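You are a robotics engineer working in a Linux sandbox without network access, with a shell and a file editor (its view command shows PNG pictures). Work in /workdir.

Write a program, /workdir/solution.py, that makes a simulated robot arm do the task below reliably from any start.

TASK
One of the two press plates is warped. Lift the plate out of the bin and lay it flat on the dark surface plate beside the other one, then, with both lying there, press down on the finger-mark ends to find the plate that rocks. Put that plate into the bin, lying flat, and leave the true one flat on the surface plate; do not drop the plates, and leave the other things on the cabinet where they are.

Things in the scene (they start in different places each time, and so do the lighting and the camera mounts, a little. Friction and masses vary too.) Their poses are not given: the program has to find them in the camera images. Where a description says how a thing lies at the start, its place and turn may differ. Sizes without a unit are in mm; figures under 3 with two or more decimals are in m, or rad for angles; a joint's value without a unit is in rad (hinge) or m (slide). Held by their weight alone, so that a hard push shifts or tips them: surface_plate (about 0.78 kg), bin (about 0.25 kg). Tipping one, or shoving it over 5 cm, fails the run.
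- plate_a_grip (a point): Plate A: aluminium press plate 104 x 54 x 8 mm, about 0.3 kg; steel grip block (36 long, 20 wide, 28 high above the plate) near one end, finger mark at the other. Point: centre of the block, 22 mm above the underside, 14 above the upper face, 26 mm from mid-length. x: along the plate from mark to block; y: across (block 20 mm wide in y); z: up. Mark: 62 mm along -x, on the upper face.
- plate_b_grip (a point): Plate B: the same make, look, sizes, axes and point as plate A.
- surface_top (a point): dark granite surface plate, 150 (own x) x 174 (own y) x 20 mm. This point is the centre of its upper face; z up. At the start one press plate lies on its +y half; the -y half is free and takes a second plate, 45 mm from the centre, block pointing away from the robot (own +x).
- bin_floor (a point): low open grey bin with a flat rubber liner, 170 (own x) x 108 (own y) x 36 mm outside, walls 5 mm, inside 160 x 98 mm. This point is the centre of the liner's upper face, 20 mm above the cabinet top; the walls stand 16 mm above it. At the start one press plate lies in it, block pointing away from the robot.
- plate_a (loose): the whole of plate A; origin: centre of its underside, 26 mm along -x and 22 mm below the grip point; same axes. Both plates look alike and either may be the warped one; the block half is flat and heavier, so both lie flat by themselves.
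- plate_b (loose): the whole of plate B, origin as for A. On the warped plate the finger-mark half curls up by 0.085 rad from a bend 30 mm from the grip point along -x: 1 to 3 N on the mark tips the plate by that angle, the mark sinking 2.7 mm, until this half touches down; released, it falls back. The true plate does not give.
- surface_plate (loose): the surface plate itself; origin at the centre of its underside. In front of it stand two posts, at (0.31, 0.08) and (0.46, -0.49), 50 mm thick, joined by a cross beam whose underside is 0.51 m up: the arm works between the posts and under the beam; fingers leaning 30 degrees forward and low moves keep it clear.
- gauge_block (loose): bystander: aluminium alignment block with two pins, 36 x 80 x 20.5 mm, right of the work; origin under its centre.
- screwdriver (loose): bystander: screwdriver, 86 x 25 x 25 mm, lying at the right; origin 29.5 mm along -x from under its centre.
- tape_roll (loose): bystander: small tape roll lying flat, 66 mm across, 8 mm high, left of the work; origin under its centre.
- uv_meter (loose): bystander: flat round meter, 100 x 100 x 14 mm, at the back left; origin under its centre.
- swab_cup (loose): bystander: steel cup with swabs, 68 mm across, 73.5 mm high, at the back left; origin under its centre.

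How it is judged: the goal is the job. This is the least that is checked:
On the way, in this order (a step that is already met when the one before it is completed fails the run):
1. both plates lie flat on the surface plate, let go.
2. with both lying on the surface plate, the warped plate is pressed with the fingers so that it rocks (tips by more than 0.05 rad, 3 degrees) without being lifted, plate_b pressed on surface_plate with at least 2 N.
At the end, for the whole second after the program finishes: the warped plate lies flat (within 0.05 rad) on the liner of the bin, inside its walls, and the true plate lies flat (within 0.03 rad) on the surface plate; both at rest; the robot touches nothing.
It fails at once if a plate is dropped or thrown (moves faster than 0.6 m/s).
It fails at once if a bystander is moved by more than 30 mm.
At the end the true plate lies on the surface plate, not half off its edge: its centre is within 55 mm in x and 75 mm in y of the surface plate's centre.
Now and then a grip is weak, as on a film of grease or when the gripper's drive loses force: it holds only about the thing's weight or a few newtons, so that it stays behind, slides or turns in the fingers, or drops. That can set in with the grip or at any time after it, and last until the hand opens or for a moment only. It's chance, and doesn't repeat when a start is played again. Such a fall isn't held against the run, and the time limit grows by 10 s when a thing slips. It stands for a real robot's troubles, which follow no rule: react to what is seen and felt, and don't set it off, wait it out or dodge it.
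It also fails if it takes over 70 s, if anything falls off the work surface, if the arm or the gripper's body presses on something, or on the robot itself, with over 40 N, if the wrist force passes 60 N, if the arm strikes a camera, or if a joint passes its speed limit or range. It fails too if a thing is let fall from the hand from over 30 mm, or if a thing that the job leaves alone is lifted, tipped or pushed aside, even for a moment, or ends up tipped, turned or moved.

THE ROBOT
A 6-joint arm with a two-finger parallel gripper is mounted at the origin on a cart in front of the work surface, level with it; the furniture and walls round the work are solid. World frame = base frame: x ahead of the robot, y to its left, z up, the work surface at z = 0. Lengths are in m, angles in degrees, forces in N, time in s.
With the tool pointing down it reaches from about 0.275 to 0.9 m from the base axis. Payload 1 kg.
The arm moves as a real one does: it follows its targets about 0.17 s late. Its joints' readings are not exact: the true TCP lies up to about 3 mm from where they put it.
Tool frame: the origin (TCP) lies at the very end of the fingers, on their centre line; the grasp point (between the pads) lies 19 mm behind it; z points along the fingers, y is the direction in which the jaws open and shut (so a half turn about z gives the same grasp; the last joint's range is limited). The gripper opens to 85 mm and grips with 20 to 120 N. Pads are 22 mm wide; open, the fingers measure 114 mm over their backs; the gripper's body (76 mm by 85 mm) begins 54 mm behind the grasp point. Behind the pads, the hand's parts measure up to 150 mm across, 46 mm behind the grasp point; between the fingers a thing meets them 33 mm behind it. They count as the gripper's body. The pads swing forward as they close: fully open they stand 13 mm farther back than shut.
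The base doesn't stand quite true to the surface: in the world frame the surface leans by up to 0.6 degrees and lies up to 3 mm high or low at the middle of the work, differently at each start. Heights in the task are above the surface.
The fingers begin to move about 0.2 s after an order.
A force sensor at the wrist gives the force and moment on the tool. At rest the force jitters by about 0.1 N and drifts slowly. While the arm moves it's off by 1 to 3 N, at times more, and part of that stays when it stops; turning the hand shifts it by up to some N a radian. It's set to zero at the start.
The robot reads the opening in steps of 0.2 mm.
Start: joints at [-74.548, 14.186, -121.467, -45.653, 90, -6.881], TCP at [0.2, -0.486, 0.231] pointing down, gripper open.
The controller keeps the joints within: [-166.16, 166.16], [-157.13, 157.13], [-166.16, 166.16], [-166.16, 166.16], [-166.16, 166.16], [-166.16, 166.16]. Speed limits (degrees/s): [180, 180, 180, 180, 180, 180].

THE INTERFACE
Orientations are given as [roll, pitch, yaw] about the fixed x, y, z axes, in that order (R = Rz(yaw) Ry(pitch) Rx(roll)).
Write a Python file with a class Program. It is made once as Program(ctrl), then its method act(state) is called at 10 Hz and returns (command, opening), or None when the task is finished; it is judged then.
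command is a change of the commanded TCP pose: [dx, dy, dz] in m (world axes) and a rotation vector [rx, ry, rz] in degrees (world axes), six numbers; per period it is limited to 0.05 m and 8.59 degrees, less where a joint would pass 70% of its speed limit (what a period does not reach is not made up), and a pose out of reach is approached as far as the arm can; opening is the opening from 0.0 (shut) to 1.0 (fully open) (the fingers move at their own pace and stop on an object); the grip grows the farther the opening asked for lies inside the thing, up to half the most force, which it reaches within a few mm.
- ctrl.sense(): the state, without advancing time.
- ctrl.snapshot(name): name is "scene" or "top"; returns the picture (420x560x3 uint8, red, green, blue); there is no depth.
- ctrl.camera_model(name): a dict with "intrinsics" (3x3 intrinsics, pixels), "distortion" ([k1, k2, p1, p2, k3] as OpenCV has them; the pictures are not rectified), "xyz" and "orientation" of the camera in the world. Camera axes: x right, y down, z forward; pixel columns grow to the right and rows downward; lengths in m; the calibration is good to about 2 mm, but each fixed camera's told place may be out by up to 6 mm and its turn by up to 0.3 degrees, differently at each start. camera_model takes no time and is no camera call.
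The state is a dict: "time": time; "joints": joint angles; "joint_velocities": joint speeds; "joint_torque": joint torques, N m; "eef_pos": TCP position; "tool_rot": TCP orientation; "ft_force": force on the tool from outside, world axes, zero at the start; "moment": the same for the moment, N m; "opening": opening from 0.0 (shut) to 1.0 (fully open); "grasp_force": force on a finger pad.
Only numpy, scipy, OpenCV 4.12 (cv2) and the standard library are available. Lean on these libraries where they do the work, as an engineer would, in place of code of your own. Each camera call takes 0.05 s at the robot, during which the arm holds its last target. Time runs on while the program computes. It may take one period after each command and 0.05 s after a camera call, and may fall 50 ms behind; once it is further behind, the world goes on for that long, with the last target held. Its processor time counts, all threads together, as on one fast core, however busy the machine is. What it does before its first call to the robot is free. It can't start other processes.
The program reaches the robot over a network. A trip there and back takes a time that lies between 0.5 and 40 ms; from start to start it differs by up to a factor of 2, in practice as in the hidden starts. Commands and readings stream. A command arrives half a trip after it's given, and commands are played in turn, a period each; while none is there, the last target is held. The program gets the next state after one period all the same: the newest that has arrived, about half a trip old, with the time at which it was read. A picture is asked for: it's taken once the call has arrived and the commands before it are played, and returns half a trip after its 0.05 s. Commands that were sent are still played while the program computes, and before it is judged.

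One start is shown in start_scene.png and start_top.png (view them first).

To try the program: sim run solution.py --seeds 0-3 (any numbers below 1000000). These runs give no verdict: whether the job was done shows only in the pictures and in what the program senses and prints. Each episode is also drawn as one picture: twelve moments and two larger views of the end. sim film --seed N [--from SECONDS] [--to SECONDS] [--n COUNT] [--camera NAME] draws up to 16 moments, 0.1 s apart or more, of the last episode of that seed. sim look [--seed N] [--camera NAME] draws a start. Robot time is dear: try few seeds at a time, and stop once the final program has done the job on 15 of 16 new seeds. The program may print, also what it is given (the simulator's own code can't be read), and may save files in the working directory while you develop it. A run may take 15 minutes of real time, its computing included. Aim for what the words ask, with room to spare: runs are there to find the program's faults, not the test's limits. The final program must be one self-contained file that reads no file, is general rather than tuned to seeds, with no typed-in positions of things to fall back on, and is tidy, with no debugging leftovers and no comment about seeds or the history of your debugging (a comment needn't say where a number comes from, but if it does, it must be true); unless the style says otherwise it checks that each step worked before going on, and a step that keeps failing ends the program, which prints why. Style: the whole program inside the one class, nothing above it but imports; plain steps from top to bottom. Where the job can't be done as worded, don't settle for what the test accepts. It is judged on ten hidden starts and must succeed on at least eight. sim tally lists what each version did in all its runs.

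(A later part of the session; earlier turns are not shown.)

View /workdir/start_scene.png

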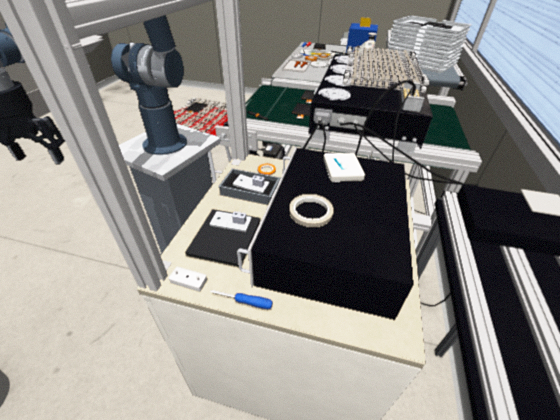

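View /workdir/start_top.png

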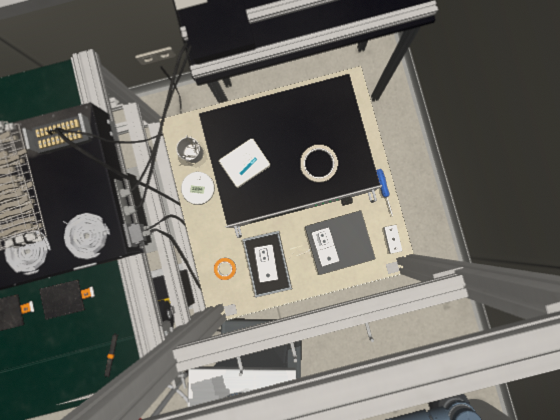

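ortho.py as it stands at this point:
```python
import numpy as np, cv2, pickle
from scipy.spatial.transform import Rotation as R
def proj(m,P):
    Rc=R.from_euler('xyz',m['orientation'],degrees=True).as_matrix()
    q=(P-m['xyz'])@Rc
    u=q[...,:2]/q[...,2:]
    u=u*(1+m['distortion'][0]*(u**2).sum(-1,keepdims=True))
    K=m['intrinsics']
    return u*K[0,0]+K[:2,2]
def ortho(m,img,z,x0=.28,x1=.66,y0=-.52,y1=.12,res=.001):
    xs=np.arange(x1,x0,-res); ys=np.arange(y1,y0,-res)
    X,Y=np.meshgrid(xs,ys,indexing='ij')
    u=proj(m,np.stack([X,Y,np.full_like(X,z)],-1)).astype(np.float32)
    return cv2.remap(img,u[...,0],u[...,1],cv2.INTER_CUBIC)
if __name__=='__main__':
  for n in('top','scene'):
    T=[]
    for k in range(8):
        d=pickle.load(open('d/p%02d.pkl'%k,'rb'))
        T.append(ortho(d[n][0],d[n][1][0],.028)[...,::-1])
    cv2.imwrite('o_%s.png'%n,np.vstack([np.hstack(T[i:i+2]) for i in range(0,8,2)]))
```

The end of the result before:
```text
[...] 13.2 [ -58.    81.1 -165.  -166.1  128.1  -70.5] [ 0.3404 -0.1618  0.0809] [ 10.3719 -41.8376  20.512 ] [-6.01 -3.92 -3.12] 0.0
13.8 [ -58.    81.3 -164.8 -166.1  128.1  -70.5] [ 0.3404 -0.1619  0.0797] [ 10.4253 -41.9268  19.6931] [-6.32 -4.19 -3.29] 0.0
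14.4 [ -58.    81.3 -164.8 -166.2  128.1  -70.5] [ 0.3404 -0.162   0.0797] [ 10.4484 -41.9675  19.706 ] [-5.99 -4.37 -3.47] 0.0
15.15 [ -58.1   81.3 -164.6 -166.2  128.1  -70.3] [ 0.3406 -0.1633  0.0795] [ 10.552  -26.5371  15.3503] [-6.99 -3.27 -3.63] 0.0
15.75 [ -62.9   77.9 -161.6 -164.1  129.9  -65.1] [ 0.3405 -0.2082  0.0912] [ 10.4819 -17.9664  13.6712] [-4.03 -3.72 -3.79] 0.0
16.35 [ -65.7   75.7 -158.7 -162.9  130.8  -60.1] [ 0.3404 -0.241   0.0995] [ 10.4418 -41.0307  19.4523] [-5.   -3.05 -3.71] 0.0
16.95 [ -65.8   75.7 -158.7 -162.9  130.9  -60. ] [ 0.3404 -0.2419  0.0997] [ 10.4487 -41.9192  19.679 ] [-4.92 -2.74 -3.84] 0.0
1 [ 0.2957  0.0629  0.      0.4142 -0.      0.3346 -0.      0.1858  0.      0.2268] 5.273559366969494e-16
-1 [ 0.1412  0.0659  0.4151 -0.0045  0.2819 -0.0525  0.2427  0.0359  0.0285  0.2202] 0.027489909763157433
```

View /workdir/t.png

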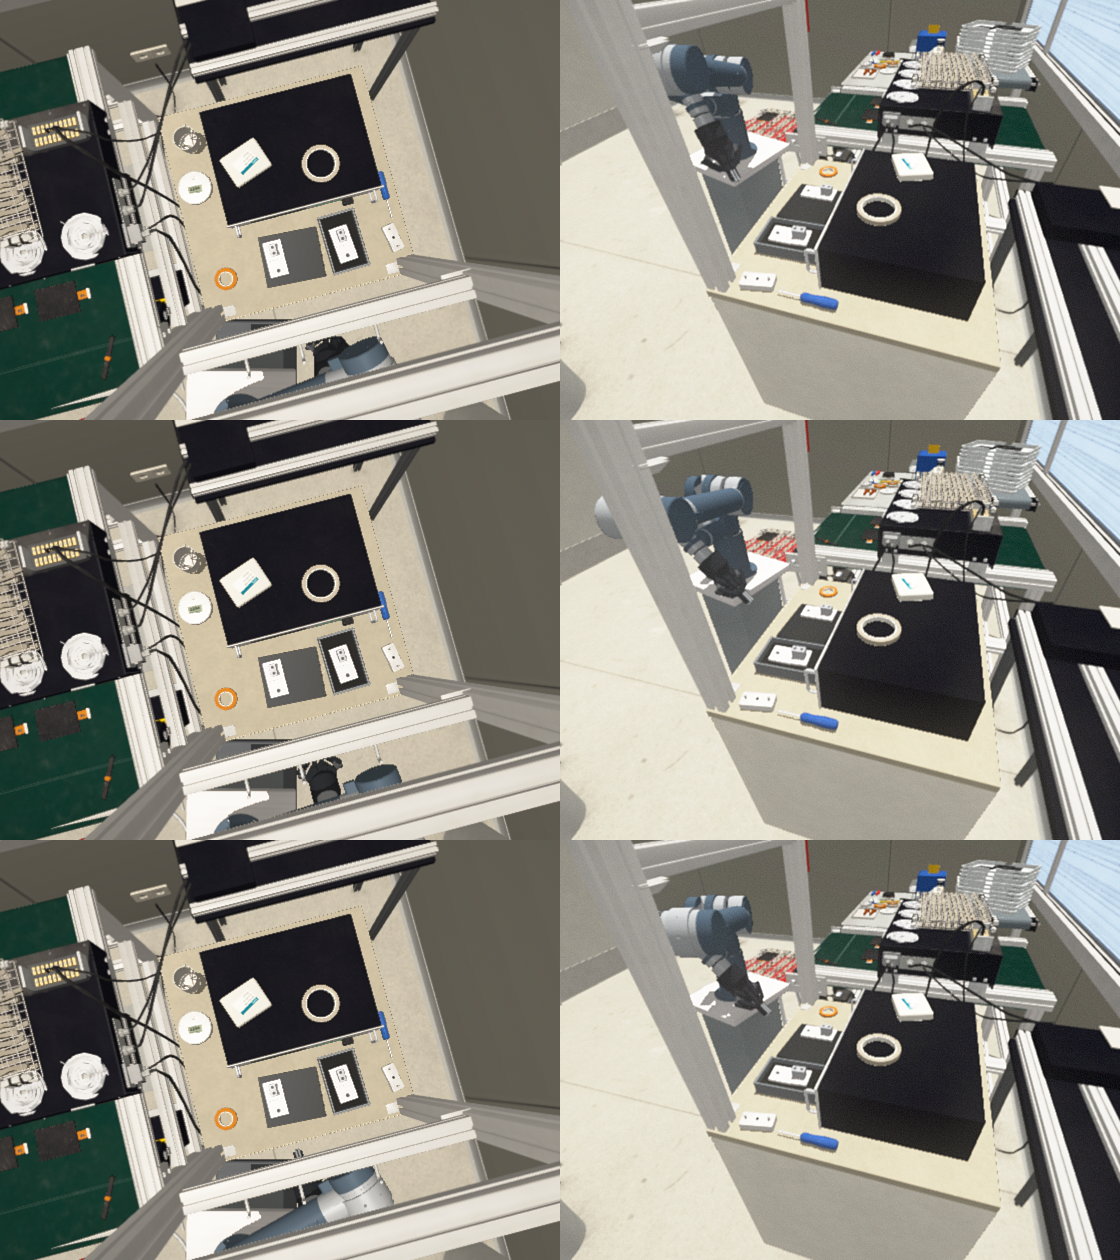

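```bash
cd /workdir; cat > kin.py <<'E'
import numpy as np
from scipy.spatial.transform import Rotation as R
D1,LAT,A2,A3,D5,D6=.2957,.0629,.4142,.3346,.1858,.2268
def rot(yaw,lean): return R.from_euler('xyz',[180,-lean,yaw],degrees=True).as_matrix()
def ik(p,Rm):
    z=Rm[:,2];w=np.array(p)-D6*z
    q1=np.arctan2(w[1],w[0])-np.arcsin(LAT/np.hypot(w[0],w[1]))
    r=np.array([np.cos(q1),np.sin(q1),0]);t=np.array([-r[1],r[0],0])
    a4=np.arctan2(-z[2],z@r)
    x=w@r-D5*np.sin(a4);h=w[2]-D1-D5*np.cos(a4)
    c=(x*x+h*h-A2**2-A3**2)/(2*A2*A3);b=np.arccos(np.clip(c,-1,1))
    q2=np.arctan2(x,h)-np.arctan2(A3*np.sin(b),A2+A3*np.cos(b))
    return np.array([q1,q2,-b,a4-q2-b,np.arccos(-z@t)])
def pts(q):
    r=np.array([np.cos(q[0]),np.sin(q[0]),0]);t=np.array([-r[1],r[0],0]);Z=np.array([0,0,1.])
    d=lambda a:r*np.sin(a)+Z*np.cos(a)
    s=Z*D1;e=s+A2*d(q[1]);j4=e+A3*d(q[1]-q[2]);w=j4+D5*d(q[1]-q[2]+q[3])+LAT*t
    return s,e,j4,w,t
B0,B1=np.array([.31,.08]),np.array([.46,-.49]);U=(B1-B0)/np.linalg.norm(B1-B0);N=np.array([-U[1],U[0]])
def beam(p):
    n=(p[:2]-B0)@N
    return np.hypot(max(abs(n)-.025,0),max(.51-p[2],p[2]-.56,0)),n
if __name__=='__main__':
    np.set_printoptions(precision=3,suppress=True,linewidth=160)
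    print(np.degrees(ik([.2,-.486,.231],rot(-67.667,0))),np.degrees(ik([.2998,-.2501,.1005],rot(-10,30))))
    def show(p,yaw,lean):
        q=ik(p,rot(yaw,lean));s,e,j4,w,t=pts(q)
        print(p,yaw,lean,np.degrees(q).round(0),'elb',e,'n',round(beam(e)[1],3),'d',np.array([beam(e+k*t)[0] for k in(-.05,0,.1,.18)]),'wz',w[2].round(3))
    show([.4,-.2,.1],15,30);show([.39,-.205,.102],12,28.5)
    for p in([.47,-.02,.04],[.41,-.03,.03],[.49,-.19,.04],[.43,-.2,.03],[.55,-.35,.04],[.48,-.37,.03]):
        for lean in(0,10,20,30,40): show(p,15,lean)
        print()
E
python3 kin.py
cat > ov.py <<'E'
import pickle,cv2,numpy as np
from kin import *;from ortho import proj
log,pics=pickle.load(open('d/m.pkl','rb'))
T=[]
for st,d in pics[1:4]:
  row=[]
  for n,(u0,v0) in(('top',(180,240)),('scene',(0,0))):
    m,im=d[n];im=cv2.resize(im[v0:v0+180,u0:u0+260,::-1],None,fx=3,fy=3,interpolation=cv2.INTER_CUBIC)
    s,e,j4,w,t=pts(np.radians(st['joints']))
    def L(a,b,c):
        u=((proj(m,np.array([a,b]))-[u0,v0]+.5)*3).astype(int);cv2.line(im,tuple(map(int,u[0])),tuple(map(int,u[1])),c,1)
    for a,b in((s,e),(e,j4),(j4,j4+LAT*t),(j4+LAT*t,w),(w,st['eef_pos'])):L(a,b,(0,0,255))
    L(e,e+.1*t,(0,255,0));L(e+.1*t,e+.2*t,(0,255,255));L(e,e-.1*t,(255,0,0))
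    for k in(-.025,.025):
      for z in(.51,.56):L(np.r_[B0+k*N,z],np.r_[B1+k*N,z],(255,0,255))
    row.append(im)
  T.append(np.hstack(row))
cv2.imwrite('t.png',np.vstack(T))
E
python3 ov.py
```

View /workdir/t.png

```text
[ -74.506   14.273 -121.389  -45.662   90.   ] [ -62.977   72.739 -164.166 -166.074  113.528]
[0.4, -0.2, 0.1] 15 30 [ -48.   51. -153. -129.  116.] elb [ 0.216 -0.241  0.554] n -0.172 d [0.192 0.147 0.058 0.   ] wz 0.296
[0.39, -0.205, 0.102] 12 28.5 [ -49.   51. -154. -130.  115.] elb [ 0.213 -0.242  0.556] n -0.176 d [0.195 0.151 0.061 0.   ] wz 0.301
[0.47, -0.02, 0.04] 15 0 [ -10.   42. -137.  -90.   90.] elb [ 0.275 -0.049  0.601] n -0.067 d [0.075 0.059 0.041 0.041] wz 0.267
[0.47, -0.02, 0.04] 15 10 [ -12.   50. -142. -112.   95.] elb [ 0.311 -0.068  0.561] n -0.037 d [0.035 0.012 0.001 0.02 ] wz 0.263
[0.47, -0.02, 0.04] 15 20 [ -15.   61. -145. -133.  100.] elb [ 0.349 -0.093  0.498] n -0.006 d [0.013 0.012 0.022 0.059] wz 0.253
[0.47, -0.02, 0.04] 15 30 [ -18.   72. -145. -153.  106.] elb [ 0.376 -0.12   0.421] n 0.013 d [0.089 0.089 0.098 0.123] wz 0.236
[0.47, -0.02, 0.04] 15 40 [ -21.   83. -142. -169.  112.] elb [ 0.384 -0.146  0.346] n 0.014 d [0.164 0.164 0.171 0.189] wz 0.214

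[0.41, -0.03, 0.03] 15 0 [ -13.   46. -147. -104.   90.] elb [ 0.292 -0.067  0.582] n -0.055 d [0.058 0.037 0.022 0.022] wz 0.257
[0.41, -0.03, 0.03] 15 10 [ -16.   58. -152. -128.   95.] elb [ 0.337 -0.096  0.516] n -0.018 d [0.019 0.    0.007 0.048] wz 0.253
[0.41, -0.03, 0.03] 15 20 [ -19.   72. -154. -152.  101.] elb [ 0.372 -0.13   0.424] n 0.007 d [0.086 0.086 0.094 0.119] wz 0.243
[0.41, -0.03, 0.03] 15 30 [ -23.   85. -152. -172.  108.] elb [ 0.38  -0.161  0.329] n 0.006 d [0.181 0.181 0.186 0.203] wz 0.226
[0.41, -0.03, 0.03] 15 40 [ -27.   96. -148. -185.  116.] elb [ 0.367 -0.189  0.255] n -0.014 d [0.256 0.255 0.257 0.268] wz 0.204

[0.49, -0.19, 0.04] 15 0 [ -28.   43. -128.  -81.   90.] elb [ 0.25  -0.134  0.597] n -0.112 d [0.127 0.095 0.042 0.037] wz 0.267
[0.49, -0.19, 0.04] 15 10 [ -31.   48. -132.  -97.   97.] elb [ 0.261 -0.158  0.575] n -0.108 d [0.12  0.084 0.019 0.015] wz 0.263
[0.49, -0.19, 0.04] 15 20 [ -35.   54. -136. -113.  105.] elb [ 0.275 -0.19   0.541] n -0.103 d [0.116 0.078 0.002 0.009] wz 0.253
[0.49, -0.19, 0.04] 15 30 [ -38.   61. -137. -127.  114.] elb [ 0.286 -0.225  0.493] n -0.101 d [0.117 0.078 0.017 0.024] wz 0.236
[0.49, -0.19, 0.04] 15 40 [ -42.   70. -136. -141.  123.] elb [ 0.29  -0.259  0.437] n -0.105 d [0.142 0.109 0.073 0.075] wz 0.214

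[0.43, -0.2, 0.03] 15 0 [ -33.   44. -137.  -91.   90.] elb [ 0.244 -0.156  0.591] n -0.123 d [0.139 0.103 0.04  0.031] wz 0.257
[0.43, -0.2, 0.03] 15 10 [ -36.   50. -141. -107.   98.] elb [ 0.256 -0.188  0.562] n -0.121 d [0.135 0.096 0.018 0.002] wz 0.253
[0.43, -0.2, 0.03] 15 20 [ -40.   57. -143. -122.  106.] elb [ 0.266 -0.226  0.519] n -0.121 d [0.137 0.096 0.014 0.002] wz 0.243
[0.43, -0.2, 0.03] 15 30 [ -45.   66. -144. -136.  116.] elb [ 0.269 -0.267  0.464] n -0.128 d [0.153 0.113 0.049 0.046] wz 0.226
[0.43, -0.2, 0.03] 15 40 [ -49.   75. -143. -148.  125.] elb [ 0.262 -0.302  0.404] n -0.144 d [0.195 0.159 0.11  0.106] wz 0.204

[0.55, -0.35, 0.04] 15 0 [ -38.   49. -104.  -63.   90.] elb [ 0.247 -0.193  0.566] n -0.13 d [0.145 0.105 0.026 0.006] wz 0.267
[0.55, -0.35, 0.04] 15 10 [ -41.   51. -109.  -75.   98.] elb [ 0.242 -0.21   0.558] n -0.139 d [0.156 0.114 0.032 0.   ] wz 0.263
[0.55, -0.35, 0.04] 15 20 [ -44.   53. -112.  -86.  107.] elb [ 0.24  -0.231  0.543] n -0.147 d [0.165 0.122 0.037 0.   ] wz 0.253
[0.55, -0.35, 0.04] 15 30 [ -47.   57. -114.  -97.  116.] elb [ 0.238 -0.255  0.519] n -0.155 d [0.174 0.13  0.042 0.   ] wz 0.236
[0.55, -0.35, 0.04] 15 40 [ -50.   63. -114. -107.  126.] elb [ 0.237 -0.281  0.486] n -0.162 d [0.184 0.139 0.053 0.024] wz 0.214

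[0.48, -0.37, 0.03] 15 0 [ -44.   48. -113.  -71.   90.] elb [ 0.223 -0.212  0.573] n -0.159 d [0.177 0.134 0.05  0.013] wz 0.257
[0.48, -0.37, 0.03] 15 10 [ -47.   50. -117.  -81.   99.] elb [ 0.216 -0.231  0.563] n -0.17 d [0.189 0.145 0.057 0.003] wz 0.253
[0.48, -0.37, 0.03] 15 20 [ -50.   53. -119.  -91.  108.] elb [ 0.21  -0.254  0.547] n -0.181 d [0.202 0.156 0.066 0.   ] wz 0.243
[0.48, -0.37, 0.03] 15 30 [ -54.   57. -121. -100.  118.] elb [ 0.205 -0.279  0.523] n -0.193 d [0.215 0.168 0.075 0.001] wz 0.226
[0.48, -0.37, 0.03] 15 40 [ -57.   62. -121. -108.  128.] elb [ 0.199 -0.306  0.491] n -0.206 d [0.229 0.182 0.088 0.021] wz 0.204
```

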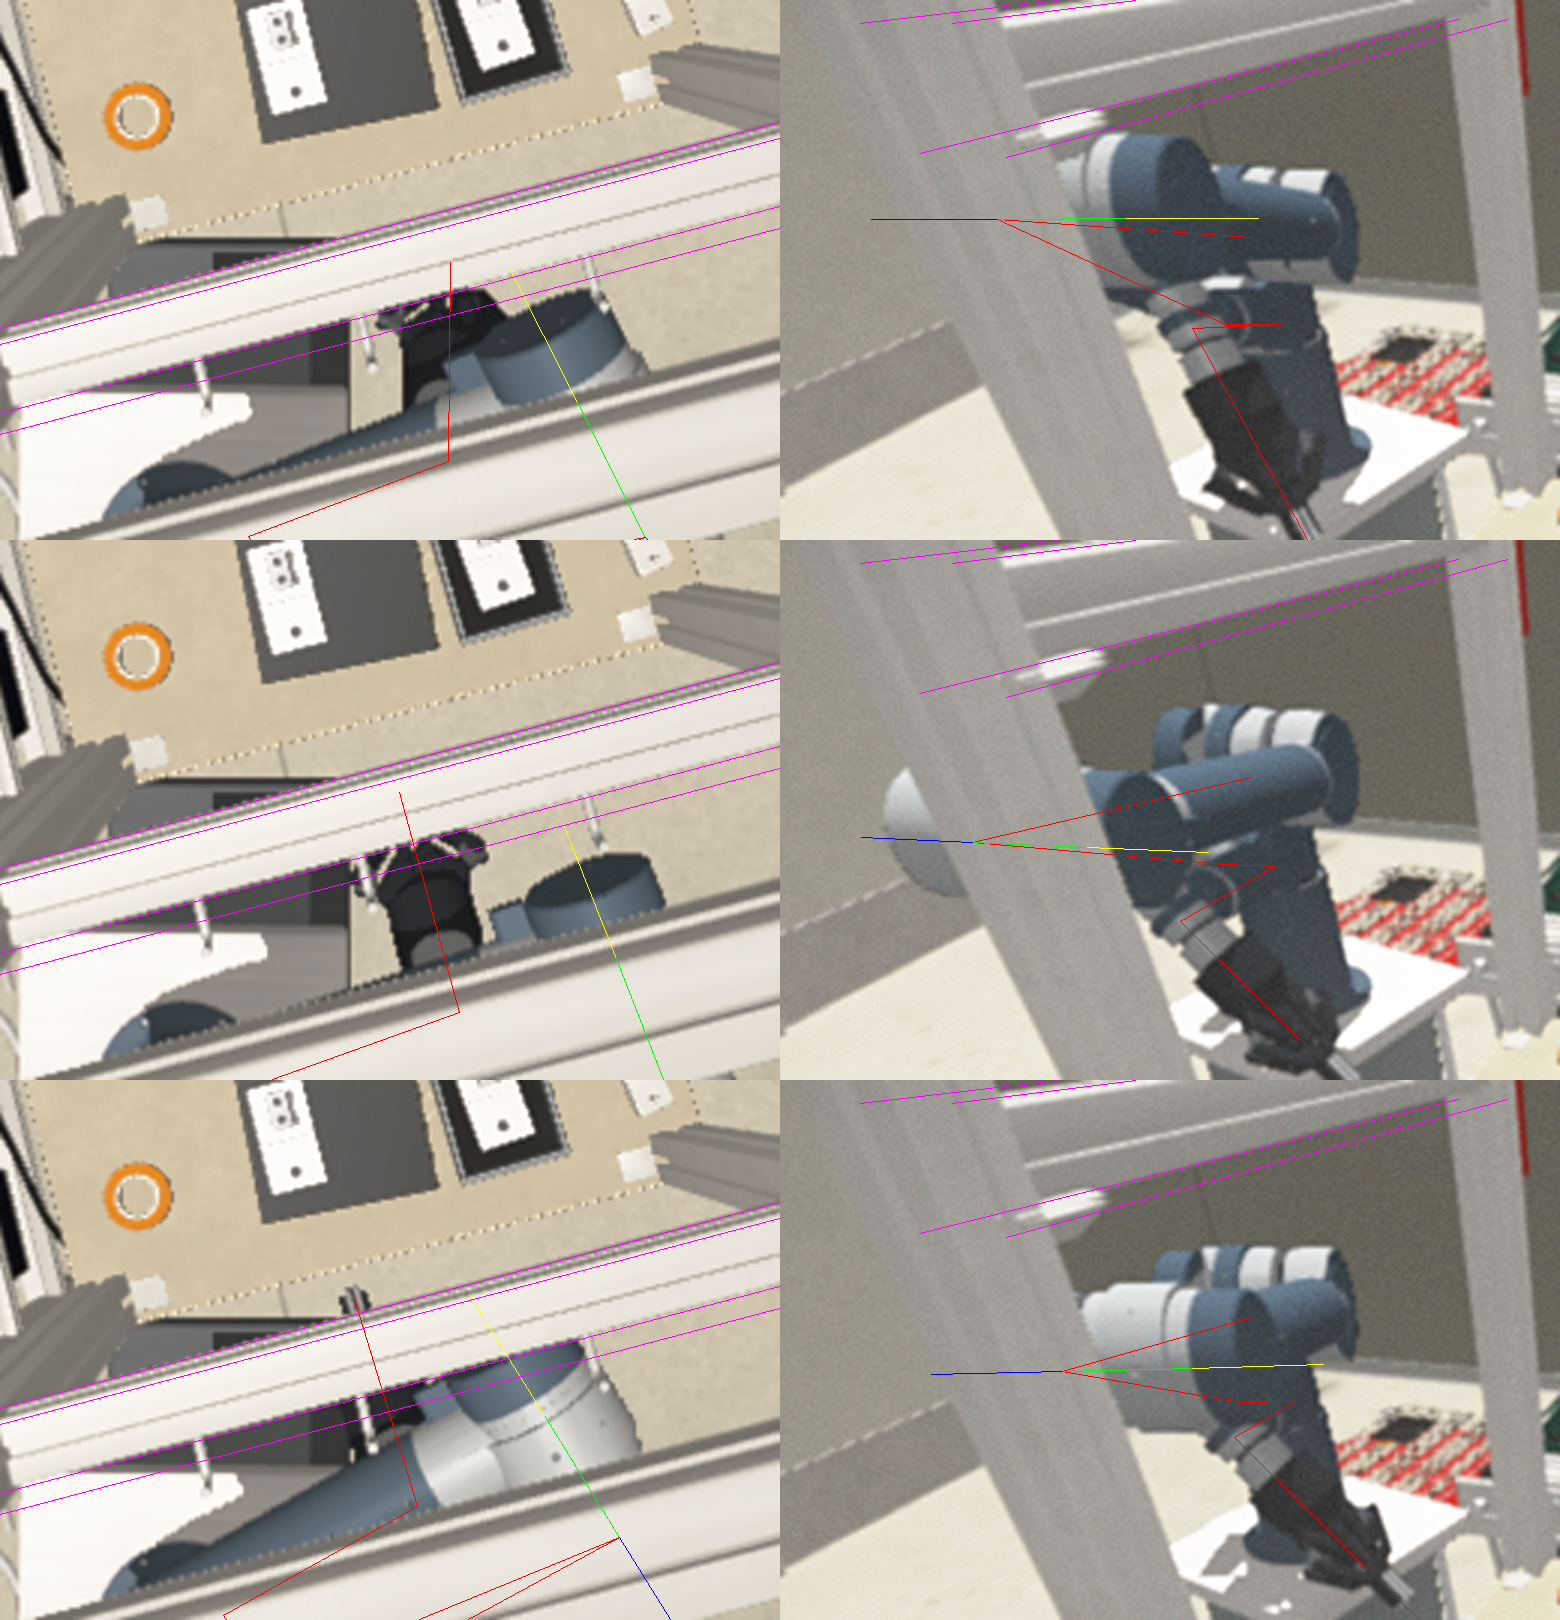

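```bash
cd /workdir; cat > ov.py <<'E'
import pickle,cv2,numpy as np
from kin import *;from ortho import proj
log,pics=pickle.load(open('d/m.pkl','rb'))
T=[]
for st,d in [pics[1],pics[3],pics[5]]:
  row=[]
  for n,(u0,v0) in(('top',(270,300)),('scene',(40,10))):
    m,im=d[n];im=cv2.resize(im[v0:v0+105,u0:u0+160,::-1],None,fx=5,fy=5,interpolation=cv2.INTER_CUBIC)
    s,e,j4,w,t=pts(np.radians(st['joints']));r=np.array([t[1],-t[0],0]);a=np.linspace(0,6.284,40)[:,None]
    def C(c,rad,col):
        u=((proj(m,c+rad*(np.cos(a)*r+np.sin(a)*[0,0,1]))-[u0,v0]+.5)*5).astype(np.int32);cv2.polylines(im,[u],True,col,1)
    C(e+.14*t,.06,(0,0,255));C(e+.09*t,.06,(0,255,0));C(e-.06*t,.06,(255,0,0))
    row.append(im)
  T.append(np.hstack(row))
cv2.imwrite('t.png',np.vstack(T))
E
python3 ov.py
```

View /workdir/t.png

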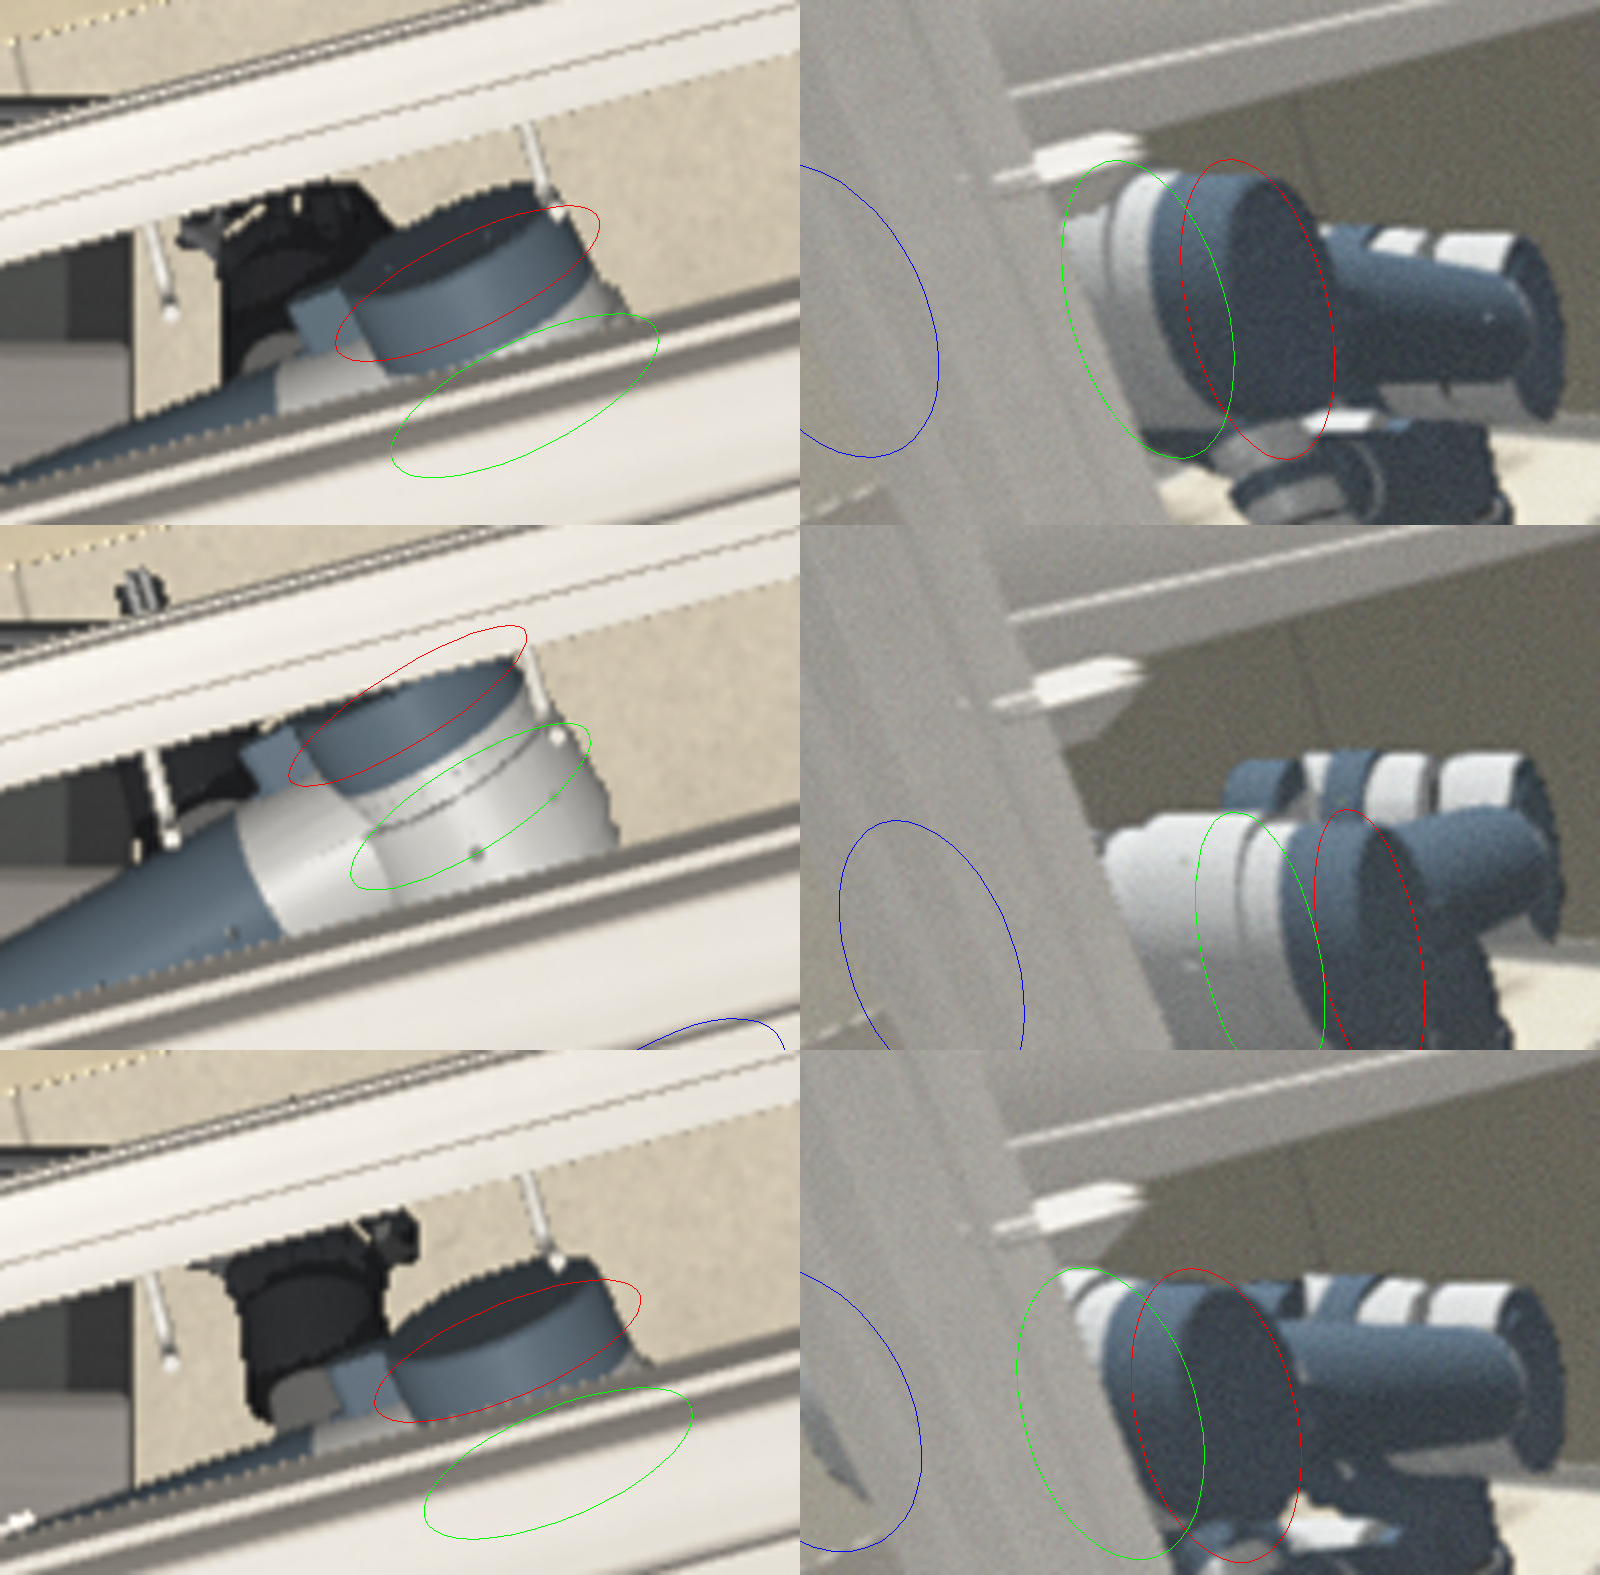

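```bash
cd /workdir; cat > clr.py <<'E'
from kin import *
a=np.linspace(0,6.283,48)[:,None]
def clear(p,Rm):
    q=ik(p,Rm);s,e,j4,w,t=pts(q);r=np.array([t[1],-t[0],0]);ring=np.cos(a)*r+np.sin(a)*[0,0,1]
    P=np.vstack([e+k*t+rad*ring for k,rad in((.152,.053),(.13,.054),(.11,.059),(.08,.059),(.05,.059),(.02,.059),(-.02,.059),(-.06,.059))])
    n=(P[:,:2]-B0)@N
    dn=np.maximum(-.018-n,n-.03);dz=np.maximum(.51-P[:,2],P[:,2]-.57)
    d=np.where((dn<0)&(dz<0),np.maximum(dn,dz),np.hypot(np.maximum(dn,0),np.maximum(dz,0))).min()
    jl=166.16-np.abs(np.degrees(q)).max()
    # wrist/hand to right post
    H=w+np.linspace(-.07,.15,8)[:,None]*Rm[:,2]
    dp=np.linalg.norm(H[:,:2]-B1,axis=1).min()-.03-.05
    return d*1e3,jl,dp*1e3
if __name__=='__main__':
  print(clear([.4,-.2,.1],rot(15,30)))
  leans=range(25,70,5)
  for z in(.04,.07):
   for yaw in(0,15,30):
    print('z',z,'yaw',yaw,' '*5,''.join('%10d'%l for l in leans))
    for y in(-.01,-.06,-.12,-.18,-.24,-.30,-.36):
      x=.49-.235*(y+.02)+.005
      print('%.3f %.2f       '%(x,y),''.join('%6d/%3d'%clear([x,y,z],rot(yaw,l))[:2] for l in leans),' post',int(clear([x,y,z],rot(yaw,45))[2]))
E
python3 clr.py
```

```text
(np.float64(-5.242325562022907), np.float64(13.069219817817583), np.float64(216.4137790910144))
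z 0.04 yaw 0               25        30        35        40        45        50        55        60        65
0.493 -0.01           -13/ 23    24/ 13    61/  5    96/ -2   128/ -9   156/-14   180/-19   202/-23   221/-26  post 400
0.504 -0.06           -23/ 26    10/ 18    46/  9    80/  2   112/ -4   141/-10   167/-15   189/-19   209/-22  post 350
0.518 -0.12           -21/ 30    -8/ 26    24/ 17    57/  9    88/  3   118/ -2   145/ -7   169/-12   191/-16  post 290
0.533 -0.18           -22/ 35   -23/ 34     3/ 26    33/ 18    64/ 12    93/  6   121/  0   147/ -3   171/ -7  post 230
0.547 -0.24           -21/ 41   -23/ 40   -12/ 36    14/ 28    43/ 22    71/ 15    99/ 10   126/  5   152/  1  post 170
0.561 -0.30           -23/ 48   -22/ 47   -16/ 45     2/ 38    28/ 32    55/ 26    83/ 20   111/ 15   139/ 10  post 110
0.575 -0.36           -22/ 56   -22/ 55   -18/ 52     1/ 48    25/ 42    50/ 36    77/ 30   105/ 25   133/ 20  post 50
z 0.04 yaw 15               25        30        35        40        45        50        55        60        65
0.493 -0.01           -21/ 24    12/ 18    49/  9    84/  2   116/ -4   146/ -9   172/-14   195/-18   215/-22  post 375
0.504 -0.06           -22/ 26    -6/ 24    27/ 16    61/  9    93/  2   123/ -3   151/ -7   175/-12   197/-15  post 324
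0.518 -0.12           -20/ 30   -22/ 30     1/ 26    32/ 19    63/ 12    93/  7   121/  2   148/ -2   173/ -6  post 262
0.533 -0.18           -18/ 35   -23/ 35   -21/ 35     5/ 30    34/ 24    63/ 18    91/ 13   120/  8   147/  4  post 200
0.547 -0.24           -17/ 42   -23/ 41   -23/ 41    -9/ 41    11/ 35    38/ 30    66/ 24    95/ 20   124/ 15  post 139
0.561 -0.30           -21/ 49   -23/ 48   -22/ 46   -18/ 42     2/ 37    26/ 33    52/ 28    81/ 24   110/ 19  post 77
0.575 -0.36           -18/ 54   -23/ 50   -20/ 45   -13/ 40    -2/ 36    18/ 31    42/ 27    70/ 22   100/ 18  post 15
z 0.04 yaw 30               25        30        35        40        45        50        55        60        65
0.493 -0.01           -22/ 24   -15/ 24    17/ 19    50/ 13    82/  7   113/  2   141/ -2   167/ -6   191/ -9  post 323
0.504 -0.06           -20/ 26   -23/ 26    -8/ 26    21/ 22    51/ 16    81/ 11   110/  7   138/  3   164/  0  post 272
0.518 -0.12           -21/ 31   -23/ 30   -23/ 30   -11/ 31    15/ 29    42/ 25    70/ 20    98/ 16   127/ 12  post 212
0.533 -0.18           -15/ 37   -15/ 36   -19/ 36   -22/ 36   -11/ 34     8/ 29    33/ 24    60/ 19    88/ 14  post 152
0.547 -0.24           -18/ 43   -19/ 43   -23/ 42   -20/ 38   -23/ 33   -10/ 27    10/ 22    34/ 17    59/ 12  post 93
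0.561 -0.30           -16/ 51   -17/ 47   -22/ 42   -22/ 37   -15/ 32    -9/ 27     0/ 22    15/ 17    36/ 12  post 34
0.575 -0.36           -23/ 52   -19/ 47   -14/ 41    -9/ 36    -4/ 31     0/ 26     7/ 21    17/ 16    31/ 11  post -24
z 0.07 yaw 0               25        30        35        40        45        50        55        60        65
0.493 -0.01           -23/ 22   -14/ 17    24/  7    61/ -1    95/ -8   125/-14   151/-19   174/-23   194/-27  post 400
0.504 -0.06           -23/ 24   -22/ 21     8/ 12    44/  3    78/ -3   109/ -9   136/-15   160/-19   182/-23  post 350
0.518 -0.12           -23/ 28   -23/ 28   -12/ 20    21/ 11    54/  4    85/ -2   113/ -7   139/-12   162/-16  post 290
0.533 -0.18           -15/ 33   -22/ 32   -23/ 29     0/ 21    30/ 13    60/  7    89/  1   116/ -3   141/ -7  post 230
0.547 -0.24           -15/ 39   -15/ 38   -22/ 38   -16/ 31    10/ 23    39/ 17    67/ 11    95/  6   122/  1  post 170
0.561 -0.30           -19/ 46   -18/ 45   -23/ 45   -23/ 41     0/ 34    25/ 27    52/ 21    81/ 16   108/ 11  post 110
0.575 -0.36           -15/ 54   -17/ 53   -22/ 52   -20/ 48    -3/ 44    21/ 37    48/ 31    76/ 26   105/ 21  post 50
z 0.07 yaw 15               25        30        35        40        45        50        55        60        65
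0.493 -0.01           -23/ 21   -21/ 21    10/ 12    47/  3    82/ -3   114/ -9   142/-14   166/-19   187/-22  post 375
0.504 -0.06           -23/ 24   -23/ 24   -10/ 19    24/ 11    58/  3    90/ -2   120/ -7   146/-12   169/-16  post 324
0.518 -0.12           -23/ 28   -23/ 28   -23/ 28    -4/ 21    27/ 14    59/  8    89/  2   117/ -2   143/ -6  post 262
0.533 -0.18           -16/ 34   -21/ 33   -20/ 33   -23/ 32     0/ 26    29/ 20    59/ 14    88/  9   116/  4  post 200
0.547 -0.24           -20/ 40   -20/ 39   -20/ 39   -23/ 39   -15/ 37     7/ 32    35/ 26    64/ 21    94/ 16  post 139
0.561 -0.30           -18/ 48   -15/ 47   -16/ 46   -23/ 42   -18/ 37    -4/ 33    21/ 28    50/ 24    80/ 19  post 77
0.575 -0.36           -22/ 54   -20/ 50   -18/ 45   -14/ 40    -9/ 36    -1/ 31    15/ 27    41/ 22    70/ 18  post 15
z 0.07 yaw 30               25        30        35        40        45        50        55        60        65
0.493 -0.01           -23/ 22   -23/ 21   -21/ 21    12/ 15    46/  9    79/  3   109/ -1   137/ -6   162/-10  post 323
0.504 -0.06           -17/ 25   -22/ 24   -22/ 24   -16/ 24    14/ 19    46/ 13    77/  8   106/  4   134/  0  post 272
0.518 -0.12           -20/ 29   -20/ 29   -20/ 28   -23/ 28   -21/ 29     6/ 27    35/ 22    65/ 18    95/ 13  post 212
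0.533 -0.18           -23/ 35   -22/ 35   -23/ 34   -23/ 34   -22/ 34   -20/ 29     2/ 24    27/ 19    56/ 14  post 152
0.547 -0.24           -22/ 42   -20/ 42   -16/ 41   -16/ 38   -20/ 33   -22/ 27   -14/ 22     1/ 17    27/ 12  post 93
0.561 -0.30           -20/ 50   -19/ 47   -18/ 42   -15/ 37   -12/ 32    -9/ 27    -4/ 22     0/ 17    11/ 12  post 34
0.575 -0.36           -14/ 52   -10/ 47    -6/ 41    -3/ 36     0/ 31     4/ 26     7/ 21    12/ 16    18/ 11  post -24
```

```bash
cd /workdir; cat > an.py <<'E'
import pickle,cv2,numpy as np
from kin import *;from ortho import *
np.set_printoptions(precision=2,suppress=True,linewidth=170)
log,pics=pickle.load(open('d/m.pkl','rb'))
for l in log[:20]+log[46:130:2]:
    s=l[0];print(round(s['time'],2),s['joints'],s['joint_torque'],s['ft_force'],round(s['opening'],3))
st,d=pics[0]
o=ortho(*d['top'],0,x0=0,x1=.7,y0=-.6,y1=.3)[...,::-1].copy()
o2=ortho(*d['scene'],0,x0=-.2,x1=.5,y0=-.6,y1=.3)[...,::-1].copy()
for im in(o,o2):
  for k in range(0,900,100): cv2.line(im,(k,0),(k,700),(0,0,255));cv2.line(im,(0,k),(900,k),(0,0,255))
cv2.imwrite('t.png',np.hstack([o,o2]))
E
python3 an.py
```

View /workdir/t.png

```text
0.0 [ -74.55   14.51 -121.86  -45.31   90.     -6.88] [ -0.03 -20.96  12.06  -3.45  -0.01   0.01] [0. 0. 0.] 0.999
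0.09 [ -74.55   14.51 -121.85  -45.32   90.     -6.88] [ -0.04 -21.08  12.07  -3.41   0.    -0.  ] [-0.12 -0.25  0.52] 0.999
0.19 [ -74.55   14.53 -121.88  -45.29   90.     -6.88] [ -0.05 -21.02  12.06  -3.4    0.1   -0.01] [-0.31  0.59 -0.46] 0.999
0.29 [ -74.55   14.5  -121.84  -45.33   90.     -6.88] [ -0.09 -21.03  12.11  -3.4   -0.03   0.03] [ 0.07 -0.54  0.25] 0.999
0.39 [ -74.55   14.52 -121.87  -45.31   90.     -6.88] [ -0.05 -21.07  12.01  -3.39   0.04   0.02] [-0.66 -0.13  0.07] 0.999
0.49 [ -74.55   14.52 -121.87  -45.31   90.     -6.88] [ -0.1  -21.04  12.09  -3.41  -0.05  -0.03] [-0.04  0.08 -0.2 ] 0.999
0.59 [ -74.55   14.51 -121.85  -45.32   90.     -6.88] [ -0.05 -21.07  12.07  -3.47   0.01  -0.08] [-0.49  0.02 -0.26] 0.999
0.69 [ -74.55   14.52 -121.87  -45.3    90.     -6.88] [ -0.01 -21.09  12.05  -3.41   0.03   0.03] [-0.33  0.05 -0.38] 0.999
0.79 [ -74.55   14.51 -121.86  -45.32   90.     -6.88] [ -0.03 -21.04  12.06  -3.37  -0.    -0.01] [-0.14  0.12 -0.37] 0.999
1.05 [ -74.55   14.52 -121.86  -45.31   90.     -6.88] [ -0.06 -21.08  11.87  -3.51   0.     0.01] [-0.05 -0.04 -0.15] 0.999
1.15 [ -74.55   14.52 -121.86  -45.31   90.     -6.88] [  0.18 -24.69  12.47  -4.7    0.1   -0.19] [ 0.12  0.11 -0.34] 0.999
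1.25 [ -74.55   14.51 -121.87  -45.55   90.     -7.02] [  1.13 -29.09   9.22  -5.16   0.3   -0.28] [-0.17  0.11 -0.58] 0.896
1.35 [ -74.55   14.39 -122.05  -46.31   90.05   -7.41] [  3.44 -26.9    6.62  -4.89   0.49  -0.28] [-0.3  -0.02 -0.24] 0.734
1.45 [ -74.54   14.3  -122.89  -47.46   90.21   -8.15] [  5.32 -27.19   7.2   -5.25   0.52  -0.25] [-0.46 -1.   -0.21] 0.561
1.55 [ -74.43   14.27 -124.2   -49.3    90.47   -9.33] [  4.73 -25.21   6.75  -5.25   0.51  -0.29] [-0.57  0.38  0.24] 0.377
1.65 [ -74.3    14.27 -125.99  -51.81   90.82  -10.96] [  4.89 -15.65   6.6   -5.5    0.5   -0.33] [-0.17  0.59  0.81] 0.189
1.75 [ -74.14   14.33 -128.22  -55.13   91.29  -13.05] [ 4.7  -9.49  5.84 -5.33  0.5  -0.29] [-0.7   0.8  -0.34] 0.013
1.85 [ -73.96   14.76 -130.86  -59.13   91.88  -15.54] [ 4.81 -9.94  5.89 -5.6   0.54 -0.28] [-0.3  -0.39 -1.09] 0.0
1.95 [ -73.77   15.51 -133.76  -63.8    92.6   -18.36] [ 4.73 -9.12  5.41 -5.59  0.52 -0.25] [ 0.37 -0.18 -1.21] 0.0
2.05 [ -73.59   16.63 -136.8   -69.04   93.42  -21.41] [ 4.71 -8.62  4.95 -5.7   0.56 -0.29] [ 0.01  0.32 -0.38] 0.0
4.75 [ -63.71   70.63 -163.87 -163.22  112.69  -48.68] [  4.19 -21.35 -10.12  -4.94   0.87  -0.23] [-5.51 -2.97 -2.25] 0.0
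4.95 [ -63.14   72.49 -164.04 -165.64  113.32  -48.9 ] [  4.29 -20.56 -10.46  -4.9    0.88  -0.23] [-4.92 -1.95 -3.09] 0.0
5.15 [ -63.     72.72 -164.12 -166.05  113.49  -48.95] [  4.62 -18.47 -10.5   -5.02   0.88  -0.31] [-5.67 -2.39 -3.35] 0.0
5.35 [ -62.98   72.76 -164.16 -166.1   113.52  -48.96] [  4.62 -18.33 -10.52  -5.05   0.93  -0.27] [-5.17 -2.17 -2.73] 0.0
5.55 [ -62.98   72.78 -164.17 -166.1   113.52  -48.96] [  4.72 -18.32 -10.53  -5.05   0.81  -0.3 ] [-5.23 -2.4  -2.74] 0.0
5.75 [ -62.98   72.78 -164.17 -166.1   113.53  -48.96] [  4.63 -18.29 -10.5   -5.06   0.86  -0.24] [-5.22 -2.43 -3.09] 0.0
6.1 [ -62.97   72.81 -164.18 -166.1   113.56  -49.01] [  3.19 -17.9  -10.51  -5.16   0.85  -0.25] [-5.16 -2.05 -2.96] 0.0
6.3 [ -63.02   73.09 -164.21 -166.15  114.19  -50.01] [ -6.6  -16.96 -10.6   -5.08   0.87  -0.3 ] [-5.63 -2.88 -2.88] 0.0
6.5 [ -63.85   74.1  -164.31 -166.16  116.24  -53.45] [ -5.6  -16.49 -10.86  -5.02   0.96  -0.3 ] [-6.48 -2.85 -3.3 ] 0.0
6.7 [ -65.16   76.06 -164.62 -166.15  119.67  -59.61] [ -5.33 -16.68 -11.21  -4.99   0.99  -0.33] [-3.77 -3.14 -2.12] 0.0
6.9 [ -66.59   78.61 -165.16 -166.15  123.53  -67.34] [ -4.81 -19.49 -11.41  -2.46   1.08  -0.34] [-6.46 -3.28 -1.65] 0.0
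7.1 [ -67.7    80.33 -165.66 -165.06  126.71  -74.66] [ -4.5  -20.   -11.46  -1.77   1.11  -0.31] [-5.58 -3.25 -2.63] 0.0
7.3 [ -68.32   80.91 -165.93 -163.38  128.61  -79.61] [ -4.46 -19.02 -11.51  -1.88   1.12  -0.37] [-6.   -4.06 -4.  ] 0.0
7.5 [ -68.58   80.98 -166.05 -162.34  129.37  -81.59] [ -4.68 -18.36 -11.67  -1.82   1.12  -0.26] [-5.91 -4.16 -3.6 ] 0.0
7.7 [ -68.65   80.98 -166.07 -162.08  129.52  -81.96] [ -4.74 -18.35 -11.65  -1.77   1.12  -0.28] [-5.82 -4.01 -3.74] 0.0
7.9 [ -68.67   80.98 -166.08 -162.01  129.55  -82.  ] [ -4.82 -18.24 -11.71  -1.81   1.16  -0.27] [-5.77 -3.85 -3.7 ] 0.0
8.1 [ -68.68   80.98 -166.08 -161.99  129.55  -82.  ] [ -4.82 -18.08 -11.64  -1.79   1.13  -0.25] [-5.55 -3.79 -3.56] 0.0
8.45 [ -68.68   80.98 -166.08 -161.98  129.56  -82.  ] [ -4.58 -17.75 -11.68  -1.91   1.18  -0.23] [-5.67 -3.89 -3.49] 0.0
8.65 [ -68.68   81.25 -166.09 -162.06  129.54  -81.89] [  5.85 -15.75 -11.65  -5.62   1.07   0.28] [-6.07 -4.76 -4.59] 0.0
8.85 [ -67.83   82.83 -166.09 -164.51  129.56  -80.74] [  5.96 -21.24 -12.07  -4.84   0.26   0.32] [-6.78 -3.71 -4.34] 0.0
9.05 [ -66.06   83.37 -166.1  -165.88  129.34  -78.89] [  5.83 -34.85 -11.76  -4.74   0.1    0.3 ] [-6.94 -5.02 -3.03] 0.0
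9.25 [ -63.74   82.55 -166.11 -166.06  129.02  -76.52] [  5.41 -33.51 -11.86  -4.96   0.09   0.34] [-6.06 -4.22 -3.4 ] 0.0
9.45 [ -61.29   81.38 -166.11 -166.09  128.66  -73.97] [  4.66 -32.76 -11.58  -4.95   0.15   0.25] [-6.08 -3.96 -2.89] 0.0
9.65 [ -59.32   80.46 -166.11 -166.1   128.34  -71.91] [  3.94 -32.39 -11.19  -4.94   0.1    0.28] [-5.43 -4.83 -3.27] 0.0
9.85 [ -58.29   79.99 -166.12 -166.1   128.16  -70.81] [  3.9  -32.41 -10.87  -5.     0.13   0.26] [-6.07 -4.11 -3.11] 0.0
10.05 [ -58.04   79.87 -166.12 -166.1   128.1   -70.51] [  4.48 -32.89 -10.49  -4.99   0.11   0.29] [-6.33 -4.17 -3.54] 0.0
10.25 [ -58.01   79.86 -166.12 -166.1   128.1   -70.47] [  4.64 -33.   -10.21  -5.04   0.07   0.23] [-6.45 -4.21 -3.23] 0.0
10.45 [ -57.99   79.85 -166.12 -166.1   128.1   -70.47] [  4.62 -33.03  -9.87  -5.08   0.15   0.26] [-6.24 -4.15 -3.48] 0.0
10.65 [ -57.99   79.85 -166.11 -166.1   128.1   -70.47] [  4.68 -32.99  -9.61  -5.1    0.16   0.25] [-6.16 -4.16 -3.29] 0.0
11.0 [ -57.99   79.85 -166.12 -166.1   128.1   -70.47] [  4.67 -32.93  -9.1   -5.06   0.16   0.32] [-6.06 -4.19 -3.5 ] 0.0
11.2 [ -57.99   79.85 -166.12 -166.1   128.1   -70.47] [  4.62 -31.95  -8.57  -5.25   0.1    0.25] [-6.14 -4.22 -3.33] 0.0
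11.4 [ -57.99   79.85 -166.11 -166.14  128.1   -70.47] [  4.67 -27.93  -7.3   -5.     0.17   0.22] [-6.35 -4.32 -3.31] 0.0
11.6 [ -57.99   79.85 -166.12 -166.15  128.1   -70.47] [  4.59 -20.89  -4.51  -4.95   0.17   0.21] [-6.38 -4.19 -3.47] 0.0
11.8 [ -57.99   79.94 -165.98 -166.15  128.1   -70.47] [  4.61 -18.25  -4.86  -4.91   0.15   0.2 ] [-6.17 -4.14 -3.29] 0.0
12.0 [ -57.99   80.15 -165.84 -166.15  128.1   -70.47] [  4.62 -18.37  -4.87  -4.98   0.19   0.11] [-5.93 -4.29 -3.68] 0.0
12.2 [ -57.99   80.33 -165.69 -166.15  128.1   -70.47] [  4.61 -18.32  -4.9   -4.97   0.18   0.04] [-5.93 -4.29 -3.23] 0.0
12.4 [ -57.99   80.5  -165.53 -166.15  128.1   -70.47] [  4.64 -18.32  -4.82  -4.97   0.22  -0.16] [-6.54 -3.79 -3.53] 0.0
12.6 [ -57.99   80.67 -165.36 -166.15  128.1   -70.47] [  4.56 -18.35  -4.86  -4.99   0.14  -0.26] [-5.82 -3.68 -3.19] 0.0
12.8 [ -57.99   80.84 -165.21 -166.15  128.1   -70.49] [  4.6  -18.36  -4.86  -4.94   0.23  -0.26] [-6.2  -3.69 -3.31] 0.0
13.0 [ -57.99   80.99 -165.07 -166.15  128.1   -70.5 ] [  4.56 -18.43  -4.87  -4.96   0.24  -0.29] [-5.93 -4.26 -3.37] 0.0
13.2 [ -57.99   81.11 -164.96 -166.15  128.1   -70.51] [  4.48 -18.5   -4.83  -4.89   0.21  -0.23] [-6.01 -3.92 -3.12] 0.0
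13.4 [ -57.99   81.19 -164.87 -166.15  128.1   -70.52] [  4.51 -18.42  -4.86  -4.92   0.15  -0.28] [-6.11 -4.07 -3.35] 0.0
```

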